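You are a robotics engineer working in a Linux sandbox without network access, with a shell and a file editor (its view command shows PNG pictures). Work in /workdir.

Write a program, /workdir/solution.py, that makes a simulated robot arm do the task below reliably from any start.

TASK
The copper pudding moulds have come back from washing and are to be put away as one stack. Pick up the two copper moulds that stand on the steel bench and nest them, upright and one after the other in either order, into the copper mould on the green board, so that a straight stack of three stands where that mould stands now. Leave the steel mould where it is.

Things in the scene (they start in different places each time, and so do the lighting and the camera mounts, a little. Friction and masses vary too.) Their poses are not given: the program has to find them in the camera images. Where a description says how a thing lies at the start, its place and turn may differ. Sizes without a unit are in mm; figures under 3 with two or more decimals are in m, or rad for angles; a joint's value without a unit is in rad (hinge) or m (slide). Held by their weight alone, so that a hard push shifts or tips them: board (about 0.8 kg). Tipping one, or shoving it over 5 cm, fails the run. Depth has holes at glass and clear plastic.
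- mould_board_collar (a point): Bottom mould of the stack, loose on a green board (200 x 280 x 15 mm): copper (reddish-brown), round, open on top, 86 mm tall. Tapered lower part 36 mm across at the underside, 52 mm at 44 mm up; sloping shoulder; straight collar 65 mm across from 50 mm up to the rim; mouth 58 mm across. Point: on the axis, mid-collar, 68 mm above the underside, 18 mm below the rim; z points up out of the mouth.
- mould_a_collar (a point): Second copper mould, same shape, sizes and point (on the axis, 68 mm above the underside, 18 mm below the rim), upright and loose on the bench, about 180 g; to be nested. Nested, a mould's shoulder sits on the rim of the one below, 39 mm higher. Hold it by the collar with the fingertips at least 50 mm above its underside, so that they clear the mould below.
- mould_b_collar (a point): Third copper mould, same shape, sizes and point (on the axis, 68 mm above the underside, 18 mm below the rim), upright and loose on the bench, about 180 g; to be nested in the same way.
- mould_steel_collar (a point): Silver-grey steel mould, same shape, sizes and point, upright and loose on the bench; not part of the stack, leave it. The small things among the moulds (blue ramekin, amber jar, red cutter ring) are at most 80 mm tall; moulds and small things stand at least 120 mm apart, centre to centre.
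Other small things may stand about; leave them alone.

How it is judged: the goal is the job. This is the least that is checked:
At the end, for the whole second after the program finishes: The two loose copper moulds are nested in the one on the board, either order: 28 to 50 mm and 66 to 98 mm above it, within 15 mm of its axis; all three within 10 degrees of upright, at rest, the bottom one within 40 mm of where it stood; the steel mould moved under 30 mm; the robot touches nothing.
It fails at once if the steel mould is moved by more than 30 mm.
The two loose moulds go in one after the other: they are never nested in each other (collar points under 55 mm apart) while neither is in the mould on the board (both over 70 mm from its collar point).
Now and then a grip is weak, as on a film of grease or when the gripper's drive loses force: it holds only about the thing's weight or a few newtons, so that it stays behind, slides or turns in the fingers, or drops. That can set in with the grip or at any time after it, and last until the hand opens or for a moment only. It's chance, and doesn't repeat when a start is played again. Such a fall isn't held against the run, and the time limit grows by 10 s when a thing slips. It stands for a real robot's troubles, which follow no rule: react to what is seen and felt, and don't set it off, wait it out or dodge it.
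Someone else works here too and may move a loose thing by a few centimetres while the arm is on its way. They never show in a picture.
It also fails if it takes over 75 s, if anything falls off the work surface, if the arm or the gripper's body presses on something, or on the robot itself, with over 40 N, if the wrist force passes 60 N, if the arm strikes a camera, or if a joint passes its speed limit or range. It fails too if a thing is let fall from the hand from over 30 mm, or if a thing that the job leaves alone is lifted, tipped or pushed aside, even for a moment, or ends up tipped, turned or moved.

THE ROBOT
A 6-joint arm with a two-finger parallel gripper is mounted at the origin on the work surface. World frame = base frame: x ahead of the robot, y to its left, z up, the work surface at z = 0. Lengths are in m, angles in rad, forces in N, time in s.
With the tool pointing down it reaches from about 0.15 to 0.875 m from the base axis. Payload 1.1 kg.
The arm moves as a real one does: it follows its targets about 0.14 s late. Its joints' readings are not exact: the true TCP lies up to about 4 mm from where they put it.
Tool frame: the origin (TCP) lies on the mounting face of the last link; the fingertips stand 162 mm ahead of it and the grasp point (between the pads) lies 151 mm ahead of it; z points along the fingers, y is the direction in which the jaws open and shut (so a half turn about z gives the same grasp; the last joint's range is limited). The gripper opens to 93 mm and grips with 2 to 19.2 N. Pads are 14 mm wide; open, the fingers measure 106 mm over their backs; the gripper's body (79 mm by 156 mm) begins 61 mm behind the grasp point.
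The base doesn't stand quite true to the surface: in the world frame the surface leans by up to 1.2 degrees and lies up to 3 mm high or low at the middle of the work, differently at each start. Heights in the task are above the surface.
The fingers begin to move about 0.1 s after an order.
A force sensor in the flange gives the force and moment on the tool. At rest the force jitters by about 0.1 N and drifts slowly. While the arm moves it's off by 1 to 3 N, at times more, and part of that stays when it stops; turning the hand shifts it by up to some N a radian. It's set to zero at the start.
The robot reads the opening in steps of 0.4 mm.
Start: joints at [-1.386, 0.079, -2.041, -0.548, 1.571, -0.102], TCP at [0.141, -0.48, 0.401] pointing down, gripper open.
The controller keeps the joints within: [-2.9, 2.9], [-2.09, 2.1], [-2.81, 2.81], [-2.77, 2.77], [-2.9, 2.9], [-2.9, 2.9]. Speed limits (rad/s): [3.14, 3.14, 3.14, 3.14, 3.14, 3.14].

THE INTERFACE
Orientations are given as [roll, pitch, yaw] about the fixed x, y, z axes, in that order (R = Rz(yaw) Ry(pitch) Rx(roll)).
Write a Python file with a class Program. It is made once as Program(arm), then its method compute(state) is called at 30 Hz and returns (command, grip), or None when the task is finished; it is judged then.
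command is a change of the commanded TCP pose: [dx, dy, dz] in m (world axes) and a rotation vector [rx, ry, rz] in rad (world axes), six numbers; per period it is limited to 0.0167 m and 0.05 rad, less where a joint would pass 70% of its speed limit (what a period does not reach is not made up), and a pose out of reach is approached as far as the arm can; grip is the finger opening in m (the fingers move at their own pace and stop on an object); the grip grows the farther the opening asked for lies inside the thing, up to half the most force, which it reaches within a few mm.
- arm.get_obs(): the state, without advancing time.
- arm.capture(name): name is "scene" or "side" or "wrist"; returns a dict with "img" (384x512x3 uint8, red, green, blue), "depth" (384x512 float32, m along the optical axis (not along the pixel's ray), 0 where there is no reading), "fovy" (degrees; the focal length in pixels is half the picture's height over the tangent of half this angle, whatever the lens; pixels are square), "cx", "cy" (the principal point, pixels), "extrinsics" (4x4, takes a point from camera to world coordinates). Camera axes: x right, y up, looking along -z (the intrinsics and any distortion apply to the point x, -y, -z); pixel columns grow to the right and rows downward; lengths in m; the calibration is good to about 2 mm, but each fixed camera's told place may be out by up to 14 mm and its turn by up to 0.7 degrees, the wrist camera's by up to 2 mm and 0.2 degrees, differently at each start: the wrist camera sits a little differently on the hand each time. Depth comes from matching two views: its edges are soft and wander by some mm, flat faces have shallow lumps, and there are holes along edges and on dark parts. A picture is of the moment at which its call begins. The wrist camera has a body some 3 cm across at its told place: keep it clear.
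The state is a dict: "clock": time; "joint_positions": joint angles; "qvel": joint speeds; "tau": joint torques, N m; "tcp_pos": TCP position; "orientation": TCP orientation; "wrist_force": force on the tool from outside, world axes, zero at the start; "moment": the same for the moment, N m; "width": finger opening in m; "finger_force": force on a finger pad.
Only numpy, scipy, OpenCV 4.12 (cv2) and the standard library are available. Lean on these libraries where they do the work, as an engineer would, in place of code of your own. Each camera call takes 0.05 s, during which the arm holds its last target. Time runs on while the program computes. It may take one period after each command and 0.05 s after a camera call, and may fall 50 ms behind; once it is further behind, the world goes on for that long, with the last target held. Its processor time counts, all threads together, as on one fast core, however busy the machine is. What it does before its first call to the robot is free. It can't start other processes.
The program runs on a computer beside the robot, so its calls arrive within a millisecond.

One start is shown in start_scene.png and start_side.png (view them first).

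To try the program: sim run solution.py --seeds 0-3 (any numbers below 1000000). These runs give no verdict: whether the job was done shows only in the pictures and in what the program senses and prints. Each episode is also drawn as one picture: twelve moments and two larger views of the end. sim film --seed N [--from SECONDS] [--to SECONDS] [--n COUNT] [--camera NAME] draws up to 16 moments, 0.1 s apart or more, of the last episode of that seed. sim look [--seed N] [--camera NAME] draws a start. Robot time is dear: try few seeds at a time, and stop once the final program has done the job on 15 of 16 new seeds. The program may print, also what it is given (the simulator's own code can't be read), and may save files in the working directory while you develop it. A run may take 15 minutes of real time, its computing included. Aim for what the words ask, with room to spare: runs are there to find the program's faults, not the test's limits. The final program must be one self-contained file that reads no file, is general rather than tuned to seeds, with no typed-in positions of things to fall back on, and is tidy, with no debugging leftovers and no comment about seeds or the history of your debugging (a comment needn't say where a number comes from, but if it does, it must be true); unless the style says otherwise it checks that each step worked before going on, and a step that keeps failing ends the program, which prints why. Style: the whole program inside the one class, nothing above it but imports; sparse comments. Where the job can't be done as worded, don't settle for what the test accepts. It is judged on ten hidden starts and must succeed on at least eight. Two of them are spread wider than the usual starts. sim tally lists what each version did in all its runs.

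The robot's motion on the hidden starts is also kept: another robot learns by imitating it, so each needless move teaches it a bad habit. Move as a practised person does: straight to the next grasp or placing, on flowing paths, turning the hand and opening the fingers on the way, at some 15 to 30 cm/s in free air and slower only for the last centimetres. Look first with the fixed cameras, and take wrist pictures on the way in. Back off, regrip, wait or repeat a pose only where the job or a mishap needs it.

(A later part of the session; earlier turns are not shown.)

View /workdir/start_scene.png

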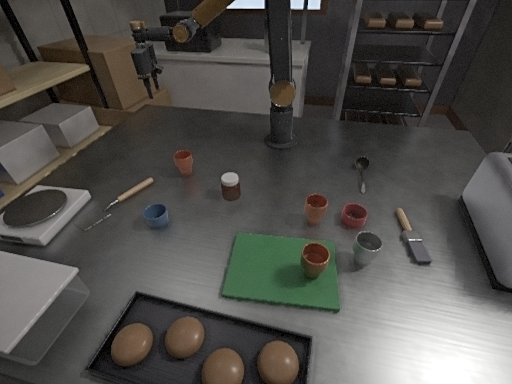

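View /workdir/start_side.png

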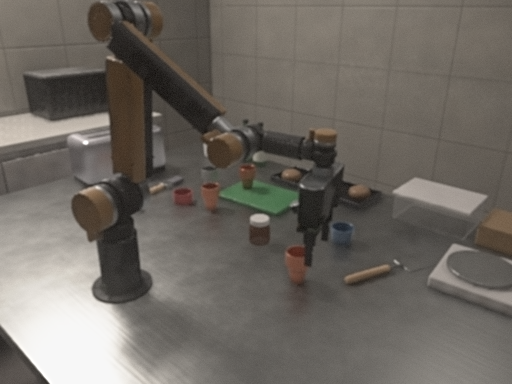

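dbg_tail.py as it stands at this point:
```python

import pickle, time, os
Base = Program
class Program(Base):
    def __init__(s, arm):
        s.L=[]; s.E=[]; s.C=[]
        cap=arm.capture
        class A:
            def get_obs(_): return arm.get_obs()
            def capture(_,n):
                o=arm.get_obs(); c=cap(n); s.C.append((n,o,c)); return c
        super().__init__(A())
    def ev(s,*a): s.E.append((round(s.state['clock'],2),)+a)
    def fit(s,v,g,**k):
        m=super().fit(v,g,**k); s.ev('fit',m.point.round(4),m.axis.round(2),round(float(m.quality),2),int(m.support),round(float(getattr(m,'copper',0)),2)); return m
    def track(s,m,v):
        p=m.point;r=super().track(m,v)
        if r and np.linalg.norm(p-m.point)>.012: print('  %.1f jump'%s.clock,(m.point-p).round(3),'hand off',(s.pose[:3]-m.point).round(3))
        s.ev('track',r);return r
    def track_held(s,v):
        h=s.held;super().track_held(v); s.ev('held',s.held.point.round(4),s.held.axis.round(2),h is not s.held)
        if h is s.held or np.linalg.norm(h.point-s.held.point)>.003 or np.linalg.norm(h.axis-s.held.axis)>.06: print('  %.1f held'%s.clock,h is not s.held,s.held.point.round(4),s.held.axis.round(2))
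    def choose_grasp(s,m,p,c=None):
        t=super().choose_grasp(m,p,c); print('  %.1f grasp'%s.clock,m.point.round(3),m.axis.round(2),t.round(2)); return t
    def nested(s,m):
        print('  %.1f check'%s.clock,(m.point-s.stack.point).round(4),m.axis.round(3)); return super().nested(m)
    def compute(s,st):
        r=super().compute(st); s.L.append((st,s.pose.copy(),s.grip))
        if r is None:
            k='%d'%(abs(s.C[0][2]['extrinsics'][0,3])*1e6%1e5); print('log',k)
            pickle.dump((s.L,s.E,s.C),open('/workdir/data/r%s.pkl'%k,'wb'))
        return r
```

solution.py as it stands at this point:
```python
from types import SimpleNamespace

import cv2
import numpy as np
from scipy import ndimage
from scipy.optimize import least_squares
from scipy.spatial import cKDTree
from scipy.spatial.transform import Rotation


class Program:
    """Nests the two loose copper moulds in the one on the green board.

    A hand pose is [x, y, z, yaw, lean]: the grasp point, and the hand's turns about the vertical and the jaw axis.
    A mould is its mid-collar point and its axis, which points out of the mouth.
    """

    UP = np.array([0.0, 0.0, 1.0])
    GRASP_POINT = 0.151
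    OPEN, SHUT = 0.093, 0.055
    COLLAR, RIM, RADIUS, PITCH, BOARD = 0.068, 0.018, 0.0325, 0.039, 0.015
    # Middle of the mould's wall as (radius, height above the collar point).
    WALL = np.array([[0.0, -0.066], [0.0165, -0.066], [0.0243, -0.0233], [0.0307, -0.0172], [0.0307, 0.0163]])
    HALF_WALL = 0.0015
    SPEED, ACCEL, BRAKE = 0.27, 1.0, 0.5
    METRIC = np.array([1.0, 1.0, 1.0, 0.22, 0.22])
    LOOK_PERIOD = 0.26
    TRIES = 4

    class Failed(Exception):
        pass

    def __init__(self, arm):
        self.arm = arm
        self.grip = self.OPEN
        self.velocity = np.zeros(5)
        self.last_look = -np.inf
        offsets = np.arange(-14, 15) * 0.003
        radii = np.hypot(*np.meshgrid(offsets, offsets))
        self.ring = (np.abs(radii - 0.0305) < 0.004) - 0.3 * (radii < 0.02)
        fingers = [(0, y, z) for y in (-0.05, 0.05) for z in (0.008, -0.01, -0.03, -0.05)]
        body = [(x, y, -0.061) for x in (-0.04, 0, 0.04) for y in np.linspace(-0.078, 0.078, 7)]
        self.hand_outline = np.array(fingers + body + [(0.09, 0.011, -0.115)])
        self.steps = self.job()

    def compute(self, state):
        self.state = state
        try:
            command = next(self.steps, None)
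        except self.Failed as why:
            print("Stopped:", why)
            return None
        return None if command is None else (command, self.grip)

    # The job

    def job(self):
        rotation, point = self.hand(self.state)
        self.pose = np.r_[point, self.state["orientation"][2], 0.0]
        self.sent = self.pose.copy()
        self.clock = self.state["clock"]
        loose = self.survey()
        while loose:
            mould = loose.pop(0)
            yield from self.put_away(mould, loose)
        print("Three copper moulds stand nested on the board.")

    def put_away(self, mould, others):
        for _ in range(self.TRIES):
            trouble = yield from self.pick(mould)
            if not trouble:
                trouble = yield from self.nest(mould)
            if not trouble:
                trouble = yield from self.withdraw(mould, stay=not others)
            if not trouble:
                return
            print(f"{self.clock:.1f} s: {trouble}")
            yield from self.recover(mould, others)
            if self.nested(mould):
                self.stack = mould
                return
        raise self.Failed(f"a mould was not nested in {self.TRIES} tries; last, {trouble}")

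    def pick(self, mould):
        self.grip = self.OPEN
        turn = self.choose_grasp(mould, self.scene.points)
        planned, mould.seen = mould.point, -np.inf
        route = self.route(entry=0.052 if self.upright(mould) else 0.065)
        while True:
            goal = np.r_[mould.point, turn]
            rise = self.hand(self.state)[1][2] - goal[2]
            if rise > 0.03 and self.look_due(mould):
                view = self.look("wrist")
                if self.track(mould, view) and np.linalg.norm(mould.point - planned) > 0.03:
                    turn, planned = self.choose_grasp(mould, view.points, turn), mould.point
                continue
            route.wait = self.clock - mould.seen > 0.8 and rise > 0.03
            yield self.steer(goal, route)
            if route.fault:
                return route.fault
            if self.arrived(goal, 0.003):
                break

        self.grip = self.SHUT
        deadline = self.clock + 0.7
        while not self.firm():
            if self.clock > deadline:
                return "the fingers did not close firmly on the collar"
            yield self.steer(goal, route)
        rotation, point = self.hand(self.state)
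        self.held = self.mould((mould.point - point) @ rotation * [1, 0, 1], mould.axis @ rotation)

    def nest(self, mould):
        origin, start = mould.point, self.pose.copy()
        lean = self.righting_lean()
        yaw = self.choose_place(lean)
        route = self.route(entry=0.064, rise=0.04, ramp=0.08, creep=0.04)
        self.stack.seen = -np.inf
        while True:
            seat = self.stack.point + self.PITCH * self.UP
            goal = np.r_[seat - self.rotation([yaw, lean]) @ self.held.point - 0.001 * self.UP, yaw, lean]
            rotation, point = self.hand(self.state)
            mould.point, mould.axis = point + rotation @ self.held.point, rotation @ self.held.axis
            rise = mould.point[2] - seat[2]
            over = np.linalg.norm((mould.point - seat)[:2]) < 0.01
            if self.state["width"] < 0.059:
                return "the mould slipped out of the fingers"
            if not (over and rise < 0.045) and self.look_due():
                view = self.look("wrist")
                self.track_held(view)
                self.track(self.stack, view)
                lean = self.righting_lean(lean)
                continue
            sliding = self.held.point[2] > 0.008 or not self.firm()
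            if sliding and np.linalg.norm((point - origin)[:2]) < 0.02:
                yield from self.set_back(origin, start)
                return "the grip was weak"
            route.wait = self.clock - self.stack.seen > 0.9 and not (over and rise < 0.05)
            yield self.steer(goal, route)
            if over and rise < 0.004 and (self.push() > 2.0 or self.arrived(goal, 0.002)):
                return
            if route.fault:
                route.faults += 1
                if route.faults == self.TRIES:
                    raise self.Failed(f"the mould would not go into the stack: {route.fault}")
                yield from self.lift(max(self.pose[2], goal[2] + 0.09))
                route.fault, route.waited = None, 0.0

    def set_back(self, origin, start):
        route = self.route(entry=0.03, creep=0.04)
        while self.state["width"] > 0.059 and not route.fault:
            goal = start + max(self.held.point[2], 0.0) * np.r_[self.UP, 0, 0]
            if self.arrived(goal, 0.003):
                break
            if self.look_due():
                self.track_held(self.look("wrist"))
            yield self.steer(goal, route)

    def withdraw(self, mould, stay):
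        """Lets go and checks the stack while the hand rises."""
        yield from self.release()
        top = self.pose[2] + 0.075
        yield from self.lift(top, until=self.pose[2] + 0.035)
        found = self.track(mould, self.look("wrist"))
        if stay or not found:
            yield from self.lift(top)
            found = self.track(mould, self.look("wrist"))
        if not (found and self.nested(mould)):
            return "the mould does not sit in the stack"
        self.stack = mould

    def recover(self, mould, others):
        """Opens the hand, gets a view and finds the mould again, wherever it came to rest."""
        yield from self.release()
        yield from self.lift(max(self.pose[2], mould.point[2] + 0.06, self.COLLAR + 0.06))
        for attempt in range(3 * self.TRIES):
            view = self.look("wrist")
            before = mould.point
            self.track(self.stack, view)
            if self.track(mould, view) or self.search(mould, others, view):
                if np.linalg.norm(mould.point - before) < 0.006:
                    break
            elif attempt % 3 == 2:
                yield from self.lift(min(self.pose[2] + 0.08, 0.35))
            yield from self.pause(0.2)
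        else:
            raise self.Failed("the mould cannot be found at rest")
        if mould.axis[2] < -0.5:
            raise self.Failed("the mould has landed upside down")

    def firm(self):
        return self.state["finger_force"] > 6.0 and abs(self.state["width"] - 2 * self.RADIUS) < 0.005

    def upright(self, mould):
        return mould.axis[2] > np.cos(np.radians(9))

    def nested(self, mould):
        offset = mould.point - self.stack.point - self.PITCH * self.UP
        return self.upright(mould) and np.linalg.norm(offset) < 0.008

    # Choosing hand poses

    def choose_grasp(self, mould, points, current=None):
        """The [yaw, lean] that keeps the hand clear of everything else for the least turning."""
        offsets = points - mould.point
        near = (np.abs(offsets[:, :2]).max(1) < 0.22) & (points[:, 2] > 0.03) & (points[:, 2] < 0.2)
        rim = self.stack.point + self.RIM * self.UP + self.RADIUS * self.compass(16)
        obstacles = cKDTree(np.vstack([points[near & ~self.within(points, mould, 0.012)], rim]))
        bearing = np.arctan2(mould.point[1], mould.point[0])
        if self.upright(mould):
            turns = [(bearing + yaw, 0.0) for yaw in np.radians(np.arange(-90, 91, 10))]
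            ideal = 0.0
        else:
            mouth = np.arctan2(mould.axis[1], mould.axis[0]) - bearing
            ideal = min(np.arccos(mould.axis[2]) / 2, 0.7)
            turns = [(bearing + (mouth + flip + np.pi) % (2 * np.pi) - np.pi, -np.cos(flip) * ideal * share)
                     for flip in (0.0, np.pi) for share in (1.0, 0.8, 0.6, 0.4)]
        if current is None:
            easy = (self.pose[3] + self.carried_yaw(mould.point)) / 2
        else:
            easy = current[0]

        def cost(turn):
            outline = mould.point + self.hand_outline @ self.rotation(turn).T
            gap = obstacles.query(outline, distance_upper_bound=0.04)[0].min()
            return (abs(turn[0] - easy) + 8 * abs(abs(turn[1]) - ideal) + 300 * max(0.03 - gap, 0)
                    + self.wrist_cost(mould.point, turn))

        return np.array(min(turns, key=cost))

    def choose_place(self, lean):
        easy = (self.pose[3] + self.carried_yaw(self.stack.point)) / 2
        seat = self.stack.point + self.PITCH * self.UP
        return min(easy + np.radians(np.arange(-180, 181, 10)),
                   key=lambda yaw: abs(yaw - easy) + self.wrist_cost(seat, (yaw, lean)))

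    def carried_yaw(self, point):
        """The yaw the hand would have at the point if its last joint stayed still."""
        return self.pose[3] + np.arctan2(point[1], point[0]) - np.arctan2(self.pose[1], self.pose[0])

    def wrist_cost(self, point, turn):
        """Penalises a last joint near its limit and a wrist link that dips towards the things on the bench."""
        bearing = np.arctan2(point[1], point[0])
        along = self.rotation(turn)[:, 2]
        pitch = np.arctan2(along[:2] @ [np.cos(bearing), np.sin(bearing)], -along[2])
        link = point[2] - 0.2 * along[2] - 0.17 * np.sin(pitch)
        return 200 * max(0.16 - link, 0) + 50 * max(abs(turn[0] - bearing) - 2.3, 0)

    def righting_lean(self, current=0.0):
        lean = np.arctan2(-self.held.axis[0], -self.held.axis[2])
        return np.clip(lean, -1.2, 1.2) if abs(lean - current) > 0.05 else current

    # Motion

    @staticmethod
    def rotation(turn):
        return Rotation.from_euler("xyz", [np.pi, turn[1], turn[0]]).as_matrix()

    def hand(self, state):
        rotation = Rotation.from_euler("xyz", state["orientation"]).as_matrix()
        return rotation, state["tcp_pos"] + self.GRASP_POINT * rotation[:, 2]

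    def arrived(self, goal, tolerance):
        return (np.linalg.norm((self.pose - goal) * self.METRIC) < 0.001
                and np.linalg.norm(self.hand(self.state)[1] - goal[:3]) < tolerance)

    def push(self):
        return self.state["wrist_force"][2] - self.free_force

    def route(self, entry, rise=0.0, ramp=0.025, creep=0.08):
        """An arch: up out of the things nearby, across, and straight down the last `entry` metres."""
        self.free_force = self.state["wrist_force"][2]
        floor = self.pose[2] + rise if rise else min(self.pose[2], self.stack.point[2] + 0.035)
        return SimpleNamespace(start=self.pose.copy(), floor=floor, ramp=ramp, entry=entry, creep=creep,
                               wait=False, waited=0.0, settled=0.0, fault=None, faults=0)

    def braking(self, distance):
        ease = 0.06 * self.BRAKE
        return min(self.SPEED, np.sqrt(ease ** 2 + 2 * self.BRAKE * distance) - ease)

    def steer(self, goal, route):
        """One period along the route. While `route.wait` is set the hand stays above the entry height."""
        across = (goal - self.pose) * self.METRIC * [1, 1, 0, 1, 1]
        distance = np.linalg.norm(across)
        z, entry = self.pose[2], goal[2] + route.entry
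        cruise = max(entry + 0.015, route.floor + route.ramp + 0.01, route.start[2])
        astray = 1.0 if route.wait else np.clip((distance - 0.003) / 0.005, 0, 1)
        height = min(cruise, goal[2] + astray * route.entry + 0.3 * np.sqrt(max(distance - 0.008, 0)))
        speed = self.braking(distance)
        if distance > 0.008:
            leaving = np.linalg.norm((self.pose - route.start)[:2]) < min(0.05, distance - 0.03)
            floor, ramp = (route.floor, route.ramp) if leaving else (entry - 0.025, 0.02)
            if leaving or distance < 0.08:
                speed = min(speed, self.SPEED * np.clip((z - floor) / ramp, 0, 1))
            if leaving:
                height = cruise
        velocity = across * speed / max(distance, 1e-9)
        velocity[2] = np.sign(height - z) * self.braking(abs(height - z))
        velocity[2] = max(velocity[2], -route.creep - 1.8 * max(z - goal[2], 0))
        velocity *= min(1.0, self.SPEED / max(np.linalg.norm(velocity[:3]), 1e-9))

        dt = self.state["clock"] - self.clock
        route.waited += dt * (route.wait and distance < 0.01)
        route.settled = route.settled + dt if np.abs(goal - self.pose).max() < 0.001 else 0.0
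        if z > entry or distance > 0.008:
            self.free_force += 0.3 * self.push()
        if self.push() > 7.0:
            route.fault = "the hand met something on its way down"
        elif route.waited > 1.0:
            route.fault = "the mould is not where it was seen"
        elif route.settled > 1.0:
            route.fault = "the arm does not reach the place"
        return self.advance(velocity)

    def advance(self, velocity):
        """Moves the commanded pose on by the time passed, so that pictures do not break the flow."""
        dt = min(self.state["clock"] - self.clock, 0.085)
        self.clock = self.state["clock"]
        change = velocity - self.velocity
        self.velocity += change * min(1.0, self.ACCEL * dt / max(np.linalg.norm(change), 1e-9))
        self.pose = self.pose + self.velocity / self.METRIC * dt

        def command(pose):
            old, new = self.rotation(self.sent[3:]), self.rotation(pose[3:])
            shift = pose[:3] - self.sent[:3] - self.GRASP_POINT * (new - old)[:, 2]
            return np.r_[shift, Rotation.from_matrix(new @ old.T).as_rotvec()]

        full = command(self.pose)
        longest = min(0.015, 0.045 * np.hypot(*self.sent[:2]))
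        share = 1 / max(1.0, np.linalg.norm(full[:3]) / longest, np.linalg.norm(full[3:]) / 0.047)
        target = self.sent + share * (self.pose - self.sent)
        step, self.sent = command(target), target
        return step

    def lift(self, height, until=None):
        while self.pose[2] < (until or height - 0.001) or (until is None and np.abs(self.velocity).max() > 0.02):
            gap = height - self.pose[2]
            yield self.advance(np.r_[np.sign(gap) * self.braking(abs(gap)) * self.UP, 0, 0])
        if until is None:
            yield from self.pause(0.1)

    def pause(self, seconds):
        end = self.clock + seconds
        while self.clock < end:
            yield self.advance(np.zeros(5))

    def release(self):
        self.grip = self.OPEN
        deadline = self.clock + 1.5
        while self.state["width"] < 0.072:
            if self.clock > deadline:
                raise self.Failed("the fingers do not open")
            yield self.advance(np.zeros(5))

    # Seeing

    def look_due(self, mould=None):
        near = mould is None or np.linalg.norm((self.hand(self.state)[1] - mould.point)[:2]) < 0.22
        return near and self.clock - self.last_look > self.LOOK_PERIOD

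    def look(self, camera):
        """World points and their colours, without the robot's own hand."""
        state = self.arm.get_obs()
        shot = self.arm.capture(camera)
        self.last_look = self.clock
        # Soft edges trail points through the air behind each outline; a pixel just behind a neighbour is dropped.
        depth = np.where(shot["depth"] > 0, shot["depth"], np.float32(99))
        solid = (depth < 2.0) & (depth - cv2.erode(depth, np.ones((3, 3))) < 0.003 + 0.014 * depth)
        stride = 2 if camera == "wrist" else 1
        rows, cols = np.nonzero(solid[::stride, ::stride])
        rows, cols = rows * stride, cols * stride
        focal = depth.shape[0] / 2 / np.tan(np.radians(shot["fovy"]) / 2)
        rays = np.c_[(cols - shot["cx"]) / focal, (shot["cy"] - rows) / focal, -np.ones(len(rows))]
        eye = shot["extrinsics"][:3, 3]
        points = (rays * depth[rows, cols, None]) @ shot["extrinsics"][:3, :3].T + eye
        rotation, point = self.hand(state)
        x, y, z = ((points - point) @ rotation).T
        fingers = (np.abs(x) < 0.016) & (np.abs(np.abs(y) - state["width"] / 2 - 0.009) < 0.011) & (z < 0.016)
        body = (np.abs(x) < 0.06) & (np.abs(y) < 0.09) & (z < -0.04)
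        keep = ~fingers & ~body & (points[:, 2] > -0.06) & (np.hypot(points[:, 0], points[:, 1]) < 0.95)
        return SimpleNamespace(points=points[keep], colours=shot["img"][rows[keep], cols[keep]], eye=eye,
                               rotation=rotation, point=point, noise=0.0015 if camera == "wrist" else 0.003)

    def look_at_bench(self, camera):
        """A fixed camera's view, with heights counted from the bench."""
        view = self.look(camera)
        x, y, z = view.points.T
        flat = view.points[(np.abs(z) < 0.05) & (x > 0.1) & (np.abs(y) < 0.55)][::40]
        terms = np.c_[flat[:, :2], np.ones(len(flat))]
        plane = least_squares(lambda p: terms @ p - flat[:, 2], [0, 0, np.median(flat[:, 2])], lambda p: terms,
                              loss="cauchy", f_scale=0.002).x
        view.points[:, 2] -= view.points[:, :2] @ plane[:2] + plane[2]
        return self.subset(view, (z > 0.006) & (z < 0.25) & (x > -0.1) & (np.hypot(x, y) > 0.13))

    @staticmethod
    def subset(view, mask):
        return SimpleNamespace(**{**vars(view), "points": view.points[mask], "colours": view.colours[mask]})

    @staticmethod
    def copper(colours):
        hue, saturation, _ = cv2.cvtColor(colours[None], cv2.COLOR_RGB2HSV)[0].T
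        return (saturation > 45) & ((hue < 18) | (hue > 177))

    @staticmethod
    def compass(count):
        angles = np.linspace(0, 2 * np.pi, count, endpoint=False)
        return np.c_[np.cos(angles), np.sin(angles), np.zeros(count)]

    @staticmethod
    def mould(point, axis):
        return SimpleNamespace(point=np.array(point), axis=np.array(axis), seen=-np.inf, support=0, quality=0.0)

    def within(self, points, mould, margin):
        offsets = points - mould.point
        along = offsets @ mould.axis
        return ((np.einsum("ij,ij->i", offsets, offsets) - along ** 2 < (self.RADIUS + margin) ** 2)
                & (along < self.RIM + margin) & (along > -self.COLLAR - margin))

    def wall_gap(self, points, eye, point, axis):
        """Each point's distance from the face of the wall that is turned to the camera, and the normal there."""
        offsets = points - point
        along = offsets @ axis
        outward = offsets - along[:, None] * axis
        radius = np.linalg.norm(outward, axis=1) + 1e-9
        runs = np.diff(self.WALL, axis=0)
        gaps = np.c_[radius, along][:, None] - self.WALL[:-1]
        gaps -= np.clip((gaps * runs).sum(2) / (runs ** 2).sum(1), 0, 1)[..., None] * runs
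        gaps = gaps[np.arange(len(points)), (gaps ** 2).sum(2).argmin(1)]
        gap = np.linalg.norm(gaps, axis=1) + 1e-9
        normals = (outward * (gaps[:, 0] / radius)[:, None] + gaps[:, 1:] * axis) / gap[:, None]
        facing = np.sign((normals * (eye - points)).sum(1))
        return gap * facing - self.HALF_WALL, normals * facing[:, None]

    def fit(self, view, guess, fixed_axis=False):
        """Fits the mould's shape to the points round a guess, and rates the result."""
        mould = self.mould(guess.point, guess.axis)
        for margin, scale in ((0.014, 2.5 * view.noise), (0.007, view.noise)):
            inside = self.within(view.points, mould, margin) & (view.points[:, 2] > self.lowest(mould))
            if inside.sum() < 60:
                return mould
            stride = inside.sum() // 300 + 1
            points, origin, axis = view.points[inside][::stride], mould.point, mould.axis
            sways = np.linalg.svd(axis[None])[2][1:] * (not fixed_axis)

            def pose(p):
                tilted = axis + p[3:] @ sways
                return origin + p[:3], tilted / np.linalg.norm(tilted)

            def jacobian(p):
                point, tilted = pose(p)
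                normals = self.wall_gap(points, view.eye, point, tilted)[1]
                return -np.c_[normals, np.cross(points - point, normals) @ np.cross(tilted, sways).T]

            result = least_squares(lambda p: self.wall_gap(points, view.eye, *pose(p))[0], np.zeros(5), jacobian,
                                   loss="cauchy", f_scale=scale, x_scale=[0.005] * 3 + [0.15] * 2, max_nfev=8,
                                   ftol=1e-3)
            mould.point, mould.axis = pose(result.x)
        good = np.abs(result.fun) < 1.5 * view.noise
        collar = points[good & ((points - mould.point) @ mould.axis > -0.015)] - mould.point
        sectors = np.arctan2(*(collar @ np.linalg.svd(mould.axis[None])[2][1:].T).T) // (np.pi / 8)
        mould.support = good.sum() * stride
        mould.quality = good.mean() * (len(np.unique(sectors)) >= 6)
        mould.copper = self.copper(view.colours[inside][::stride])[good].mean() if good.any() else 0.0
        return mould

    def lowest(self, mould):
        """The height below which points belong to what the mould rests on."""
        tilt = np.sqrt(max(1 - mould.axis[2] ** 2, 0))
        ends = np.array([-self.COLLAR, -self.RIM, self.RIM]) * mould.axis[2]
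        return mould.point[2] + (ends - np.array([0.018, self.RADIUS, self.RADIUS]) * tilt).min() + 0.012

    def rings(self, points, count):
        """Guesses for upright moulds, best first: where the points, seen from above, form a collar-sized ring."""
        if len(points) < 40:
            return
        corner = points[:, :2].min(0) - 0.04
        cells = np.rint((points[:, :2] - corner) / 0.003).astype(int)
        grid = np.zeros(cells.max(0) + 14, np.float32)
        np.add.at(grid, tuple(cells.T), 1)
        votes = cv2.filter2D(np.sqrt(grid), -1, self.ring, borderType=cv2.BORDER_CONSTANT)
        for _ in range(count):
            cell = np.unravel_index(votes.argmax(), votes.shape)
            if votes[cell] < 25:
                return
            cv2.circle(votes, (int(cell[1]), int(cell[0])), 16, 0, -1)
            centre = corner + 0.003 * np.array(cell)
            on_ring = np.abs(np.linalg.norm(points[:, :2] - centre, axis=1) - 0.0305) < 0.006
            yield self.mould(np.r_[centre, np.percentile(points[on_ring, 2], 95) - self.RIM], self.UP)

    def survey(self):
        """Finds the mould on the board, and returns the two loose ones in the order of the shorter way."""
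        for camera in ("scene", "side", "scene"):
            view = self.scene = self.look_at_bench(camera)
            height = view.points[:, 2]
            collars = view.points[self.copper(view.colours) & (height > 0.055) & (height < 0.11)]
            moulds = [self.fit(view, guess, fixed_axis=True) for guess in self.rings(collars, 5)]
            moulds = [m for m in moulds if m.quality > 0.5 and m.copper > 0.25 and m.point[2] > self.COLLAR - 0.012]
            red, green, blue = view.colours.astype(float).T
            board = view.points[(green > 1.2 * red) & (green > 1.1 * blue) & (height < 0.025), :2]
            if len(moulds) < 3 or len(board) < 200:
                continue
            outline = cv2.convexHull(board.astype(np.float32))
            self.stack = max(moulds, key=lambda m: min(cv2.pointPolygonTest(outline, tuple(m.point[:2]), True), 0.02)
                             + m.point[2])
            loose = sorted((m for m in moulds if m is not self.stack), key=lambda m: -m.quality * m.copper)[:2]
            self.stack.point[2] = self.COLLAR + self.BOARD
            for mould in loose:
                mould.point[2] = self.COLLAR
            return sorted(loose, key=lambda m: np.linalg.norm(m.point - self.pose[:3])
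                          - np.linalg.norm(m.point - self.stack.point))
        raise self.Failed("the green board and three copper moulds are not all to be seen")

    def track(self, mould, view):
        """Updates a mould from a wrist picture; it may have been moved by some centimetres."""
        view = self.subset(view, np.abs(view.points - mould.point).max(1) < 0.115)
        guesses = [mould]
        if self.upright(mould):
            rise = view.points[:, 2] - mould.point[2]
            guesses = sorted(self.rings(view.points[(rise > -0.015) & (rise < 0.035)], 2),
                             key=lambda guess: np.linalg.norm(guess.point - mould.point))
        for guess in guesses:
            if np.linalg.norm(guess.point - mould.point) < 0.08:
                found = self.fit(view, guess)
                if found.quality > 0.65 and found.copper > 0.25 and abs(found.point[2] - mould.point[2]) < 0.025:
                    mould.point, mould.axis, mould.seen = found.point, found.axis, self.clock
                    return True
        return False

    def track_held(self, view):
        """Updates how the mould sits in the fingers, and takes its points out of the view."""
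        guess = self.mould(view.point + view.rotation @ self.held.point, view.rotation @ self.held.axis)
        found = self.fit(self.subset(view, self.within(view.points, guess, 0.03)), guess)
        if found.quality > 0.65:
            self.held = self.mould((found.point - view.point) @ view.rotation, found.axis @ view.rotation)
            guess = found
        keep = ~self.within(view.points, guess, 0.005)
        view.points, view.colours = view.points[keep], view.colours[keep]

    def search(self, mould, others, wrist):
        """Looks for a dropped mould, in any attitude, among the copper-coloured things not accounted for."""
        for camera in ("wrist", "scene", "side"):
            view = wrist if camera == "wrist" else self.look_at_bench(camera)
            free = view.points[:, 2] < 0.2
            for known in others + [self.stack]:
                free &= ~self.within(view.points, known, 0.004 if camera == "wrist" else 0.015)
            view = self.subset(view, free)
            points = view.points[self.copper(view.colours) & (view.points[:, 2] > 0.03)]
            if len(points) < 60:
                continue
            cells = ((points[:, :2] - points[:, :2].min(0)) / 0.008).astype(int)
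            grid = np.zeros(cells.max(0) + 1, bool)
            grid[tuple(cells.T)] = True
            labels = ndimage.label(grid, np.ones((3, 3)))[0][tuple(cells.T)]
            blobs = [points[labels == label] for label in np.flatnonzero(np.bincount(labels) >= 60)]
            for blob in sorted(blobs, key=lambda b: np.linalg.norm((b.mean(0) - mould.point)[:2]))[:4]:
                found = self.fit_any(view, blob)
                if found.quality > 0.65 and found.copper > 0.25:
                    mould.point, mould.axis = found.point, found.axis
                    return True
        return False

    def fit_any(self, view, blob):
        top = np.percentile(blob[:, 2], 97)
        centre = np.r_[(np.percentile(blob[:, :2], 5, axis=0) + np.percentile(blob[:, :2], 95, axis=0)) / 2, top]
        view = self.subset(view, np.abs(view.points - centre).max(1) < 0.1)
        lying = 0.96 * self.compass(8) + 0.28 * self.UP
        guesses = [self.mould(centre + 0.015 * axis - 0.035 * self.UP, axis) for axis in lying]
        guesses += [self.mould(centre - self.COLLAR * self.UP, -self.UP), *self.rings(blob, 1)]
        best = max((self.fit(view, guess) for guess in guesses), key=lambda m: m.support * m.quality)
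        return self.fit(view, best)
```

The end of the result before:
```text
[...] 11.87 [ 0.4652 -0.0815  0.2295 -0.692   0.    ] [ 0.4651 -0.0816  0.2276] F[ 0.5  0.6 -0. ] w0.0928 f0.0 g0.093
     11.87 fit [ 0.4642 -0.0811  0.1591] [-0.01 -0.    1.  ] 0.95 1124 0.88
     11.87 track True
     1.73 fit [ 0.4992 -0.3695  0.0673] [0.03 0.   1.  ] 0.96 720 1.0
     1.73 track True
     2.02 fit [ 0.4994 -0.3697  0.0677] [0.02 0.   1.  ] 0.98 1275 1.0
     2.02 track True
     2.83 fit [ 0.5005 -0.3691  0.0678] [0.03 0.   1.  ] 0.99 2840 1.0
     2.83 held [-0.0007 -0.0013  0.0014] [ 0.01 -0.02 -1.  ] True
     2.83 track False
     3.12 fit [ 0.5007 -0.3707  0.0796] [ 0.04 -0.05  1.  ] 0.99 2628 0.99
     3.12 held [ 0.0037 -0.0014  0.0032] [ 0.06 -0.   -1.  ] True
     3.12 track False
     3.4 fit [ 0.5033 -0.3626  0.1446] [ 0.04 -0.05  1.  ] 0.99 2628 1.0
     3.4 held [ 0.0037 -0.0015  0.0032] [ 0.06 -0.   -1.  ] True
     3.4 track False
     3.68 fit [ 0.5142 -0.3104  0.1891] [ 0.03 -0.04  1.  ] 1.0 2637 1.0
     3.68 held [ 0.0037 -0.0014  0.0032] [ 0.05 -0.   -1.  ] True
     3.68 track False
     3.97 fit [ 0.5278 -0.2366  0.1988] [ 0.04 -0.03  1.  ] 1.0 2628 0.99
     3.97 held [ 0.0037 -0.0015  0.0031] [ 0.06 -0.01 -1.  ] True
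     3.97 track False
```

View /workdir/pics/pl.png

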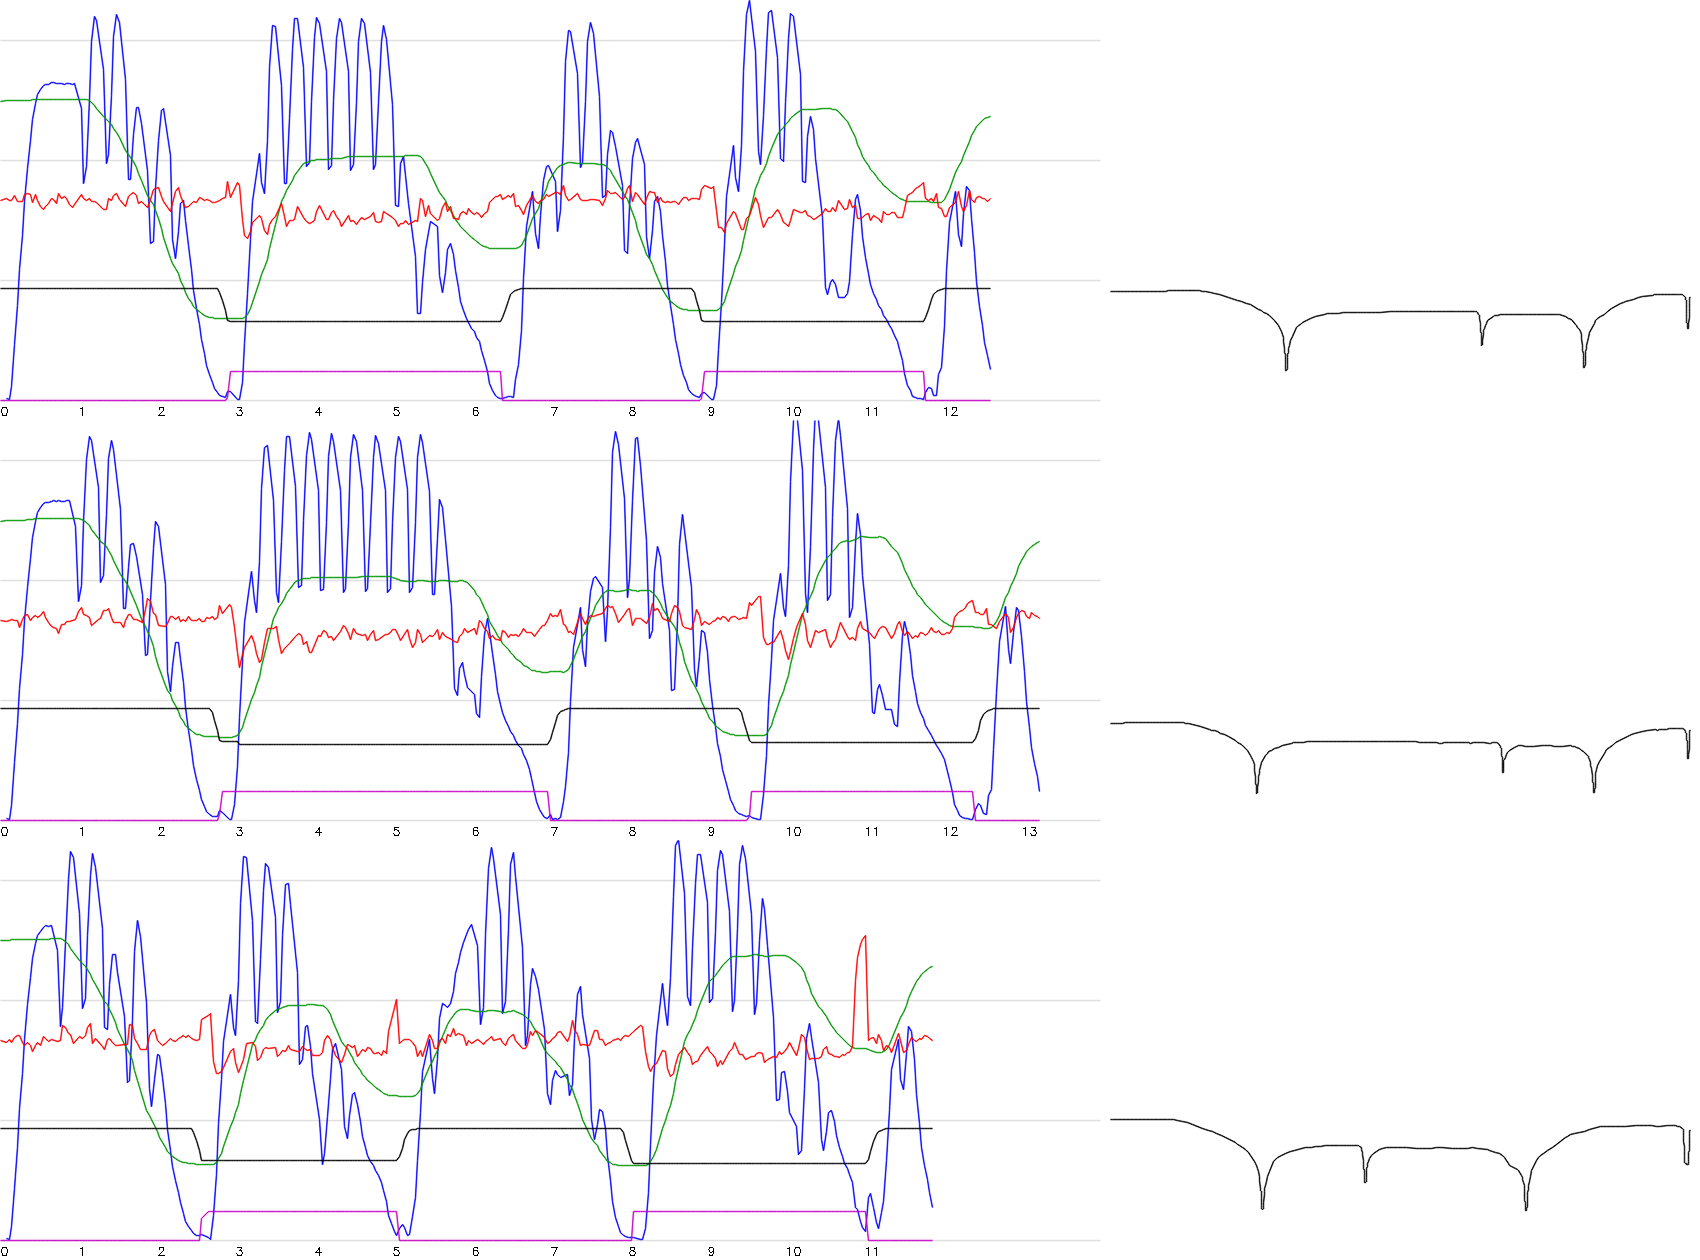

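```bash
cd /workdir; python3 - <<'E'
s=open('solution.py').read()
def rep(a,b):
    global s
    assert s.count(a)==1,(s.count(a),a)
    s=s.replace(a,b)
rep('''    LOOK_PERIOD = 0.26
''','')
rep('''        self.last_look = -np.inf
''','''        self.last_look = -np.inf
        self.lead = 0.0
''')
rep('''            if rise > 0.03 and self.look_due(mould):
''','''            near = np.linalg.norm((self.pose - goal)[:2]) < 0.14
            if self.look_due(0.28 if near and rise > 0.035 else np.inf):
''')
rep('''self.clock - mould.seen > 0.8 and rise > 0.03''','''self.clock - mould.seen > 0.8 and rise > 0.035''')
rep('''            over = np.linalg.norm((mould.point - seat)[:2]) < 0.01
''','''            to_go, gone = np.linalg.norm((mould.point - seat)[:2]), np.linalg.norm((point - start[:3])[:2])
            entering = to_go < 0.01 and rise < 0.055
''')
rep('''            if not (over and rise < 0.045) and self.look_due():
                view = self.look("wrist")
                self.track_held(view)
                self.track(self.stack, view)
''','''            lifted = point[2] > start[2] + 0.004 or gone > 0.02
            if self.look_due(np.inf if entering or not lifted else 0.28 if to_go < 0.17 else 0.9):
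                view = self.look("wrist")
                self.track_held(view)
                self.track(self.stack, view, fixed_axis=True)
''')
rep('''np.linalg.norm((point - origin)[:2]) < 0.02:
                yield from self.set_back(origin, start)''','''gone < 0.02:
                yield from self.set_back(start)''')
rep("origin, start = mould.point, self.pose.copy()","start = self.pose.copy()")
rep("def set_back(self, origin, start)","def set_back(self, start)")
rep("not (over and rise < 0.05)","not entering")
rep("if over and rise < 0.004","if entering and rise < 0.004")
rep('''            if self.look_due():
                self.track_held''','''            if self.look_due(0.2):
                self.track_held''')
rep('''        if current is None:
            easy = (self.pose[3] + self.carried_yaw(mould.point)) / 2
        else:
            easy = current[0]
''','''        easy = self.carried_yaw(mould.point) if current is None else current[0]
''')
rep('''        easy = (self.pose[3] + self.carried_yaw(self.stack.point)) / 2
        seat = self.stack.point + self.PITCH * self.UP
        return min(easy + np.radians(np.arange(-180, 181, 10)),
                   key=lambda yaw: abs(yaw - easy) + self.wrist_cost(seat, (yaw, lean)))
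''','''        """The yaw for the least turning with which the held mould does not hide the stack on the way in."""
        seat = self.stack.point + self.PITCH * self.UP
        easy = self.carried_yaw(seat)
        heading = np.arctan2(seat[1] - self.pose[1], seat[0] - self.pose[0])

        def cost(yaw):
            return abs(yaw - easy) + 3 * max(-np.cos(yaw - heading) - 0.5, 0) + self.wrist_cost(seat, (yaw, lean))

        return min(easy + np.radians(np.arange(-180, 181, 10)), key=cost)
''')
rep('''        dt = min(self.state["clock"] - self.clock, 0.085)
        self.clock = self.state["clock"]
''','''        now = self.state["clock"] + self.lead
        dt, self.clock = min(now - self.clock, 0.085), now
''')
rep('''    def look_due(self, mould=None):
        near = mould is None or np.linalg.norm((self.hand(self.state)[1] - mould.point)[:2]) < 0.22
        return near and self.clock - self.last_look > self.LOOK_PERIOD
''','''    def look_due(self, period):
        """The target is held during a picture, so the command before it runs ahead by half that time."""
        due = self.lead > 0
        self.lead = 0.025 if not due and self.clock - self.last_look > period else 0.0
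        return due
''')
rep("self.last_look = self.clock\n","self.last_look, self.lead = self.clock, 0.0\n")
rep("def track(self, mould, view):","def track(self, mould, view, fixed_axis=False):")
rep('''                found = self.fit(view, guess)
                if found.quality > 0.65 and found.copper > 0.25 and abs(found.point[2] - mould.point[2]) < 0.025:
''','''                found = self.fit(view, guess, fixed_axis)
                if found.quality > 0.65 and found.copper > 0.2 and abs(found.point[2] - mould.point[2]) < 0.025:
                    if found.arc < 10 and mould.seen > -np.inf:
                        found.point[2] = mould.point[2]
''')
rep('''        mould.quality = good.mean() * (len(np.unique(sectors)) >= 6)
''','''        mould.arc = len(np.unique(sectors))
        mould.quality = good.mean() * (mould.arc >= 6)
''')
rep("longest = min(0.015,","longest = min(0.016,")
rep("0.27, 1.0, 0.5","0.26, 1.0, 0.5")
rep('''        self.stack.seen = -np.inf
''','''        self.last_look = -np.inf
''')
open('solution.py','w').write(s)
E
sed -i 's/def fit(s,v,g,\*\*k):/def fit(s,v,g,*a,**k):/; s/super().fit(v,g,\*\*k)/super().fit(v,g,*a,**k)/; s/def track(s,m,v):/def track(s,m,v,**k):/; s/super().track(m,v)/super().track(m,v,**k)/; s/int(m.support),/int(m.support),getattr(m,"arc",0),/' dbg_tail.py
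cat solution.py dbg_tail.py > dbg.py; sim run dbg.py --seeds 3-8
```

```text
seed 3: ran (17.3 s, 0.05 s of it while the program computed)
  peaks (forces smoothed over 0.04 s; joint_speed as a share of its limit): {'wrist_N': 2.77, 'joint_speed': 0.24}; upsets: ['mould_a was moved 25 mm at 3.6 s']
  printed:
      0.0 grasp [0.518 0.408 0.068] [0. 0. 1.] [0.67 0.  ]
      3.7 jump [-0.009  0.016 -0.001] hand off [-0.039 -0.13   0.172]
      9.5 check [ 0.     -0.0003  0.0394] [-0.016  0.017  1.   ]
      9.5 grasp [0.511 0.22  0.068] [0. 0. 1.] [0.41 0.  ]
      15.9 check [-0.0005  0.0001  0.0394] [-0.02   0.007  1.   ]
    Three copper moulds stand nested on the board.
    log 35690
seed 4: ran (15.02 s)
  peaks (forces smoothed over 0.04 s; joint_speed as a share of its limit): {'wrist_N': 3.14, 'joint_speed': 0.3}
  printed:
      0.0 grasp [0.451 0.086 0.068] [0. 0. 1.] [0.19 0.  ]
      6.8 check [0.001  0.0005 0.0402] [0.026 0.014 1.   ]
      6.8 grasp [0.484 0.406 0.068] [0. 0. 1.] [0.7 0. ]
      13.6 check [0.0006 0.0003 0.0399] [0.02  0.013 1.   ]
    Three copper moulds stand nested on the board.
    log 78106
seed 5: ran (12.97 s)
  peaks (forces smoothed over 0.04 s; joint_speed as a share of its limit): {'wrist_N': 3.25, 'joint_speed': 0.23}
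  printed:
      0.0 grasp [ 0.468 -0.356  0.068] [0. 0. 1.] [0.05 0.  ]
      1.2 jump [-0.008  0.008 -0.009] hand off [-0.107 -0.051  0.187]
      6.5 check [ 0.0011 -0.0004  0.0391] [ 0.011 -0.009  1.   ]
      6.5 grasp [ 0.549 -0.183  0.068] [0. 0. 1.] [0.55 0.  ]
      11.6 check [ 0.0007 -0.0003  0.0392] [ 0.012 -0.009  1.   ]
    Three copper moulds stand nested on the board.
    log 74798
seed 6: ran (15.78 s)
  peaks (forces smoothed over 0.04 s; joint_speed as a share of its limit): {'wrist_N': 3.15, 'joint_speed': 0.34}
  printed:
      0.0 grasp [ 0.429 -0.038  0.068] [0. 0. 1.] [-0.09  0.  ]
      6.8 check [0.0016 0.0004 0.0397] [0.032 0.009 0.999]
      6.8 grasp [0.487 0.318 0.068] [0. 0. 1.] [0.58 0.  ]
      14.4 check [ 0.0006 -0.0004  0.0394] [ 0.017 -0.005  1.   ]
    Three copper moulds stand nested on the board.
    log 71600
seed 7: ran (14.67 s)
  peaks (forces smoothed over 0.04 s; joint_speed as a share of its limit): {'wrist_N': 3.26, 'joint_speed': 0.21}
  printed:
      0.0 grasp [ 0.469 -0.39   0.068] [0. 0. 1.] [-0.69  0.  ]
      1.0 jump [ 0.007 -0.006 -0.007] hand off [-0.123 -0.025  0.176]
      6.3 check [ 0.0006 -0.0005  0.0398] [ 0.004 -0.006  1.   ]
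      6.3 grasp [0.61  0.295 0.068] [0. 0. 1.] [0.45 0.  ]
      13.3 check [ 0.0005 -0.0008  0.0399] [-0.012  0.     1.   ]
    Three copper moulds stand nested on the board.
    log 25873
seed 8: ran (15.6 s)
  peaks (forces smoothed over 0.04 s; joint_speed as a share of its limit): {'wrist_N': 2.86, 'joint_speed': 0.24}; upsets: ['mould_a was moved 16 mm at 8.6 s']
  printed:
      0.0 grasp [0.555 0.159 0.068] [0. 0. 1.] [0.28 0.  ]
      2.8 jump [-0.015  0.001 -0.002] hand off [-0.051 -0.102  0.172]
      4.8 jump [-0.014  0.002 -0.002] hand off [-0.131  0.09   0.024]
      7.3 check [0.0014 0.0009 0.0396] [0.014 0.01  1.   ]
      7.3 grasp [0.613 0.356 0.068] [0. 0. 1.] [0.53 0.  ]
      8.2 jump [-0.013  0.002 -0.004] hand off [ 0.037 -0.118  0.126]
      8.9 jump [ 0.009  0.013 -0.   ] hand off [-0.008 -0.016  0.075]
      14.2 check [0.0009 0.0003 0.0395] [0.014 0.009 1.   ]
    Three copper moulds stand nested on the board.
    log 66901
seed 3 drawn, picture: /workdir/pics/film_16_3.png
seed 4 drawn, picture: /workdir/pics/film_16_4.png
seed 5 drawn, picture: /workdir/pics/film_16_5.png
seed 6 drawn, picture: /workdir/pics/film_16_6.png
seed 7 drawn, picture: /workdir/pics/film_16_7.png
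seed 8 drawn, picture: /workdir/pics/film_16_8.png
6 run
```

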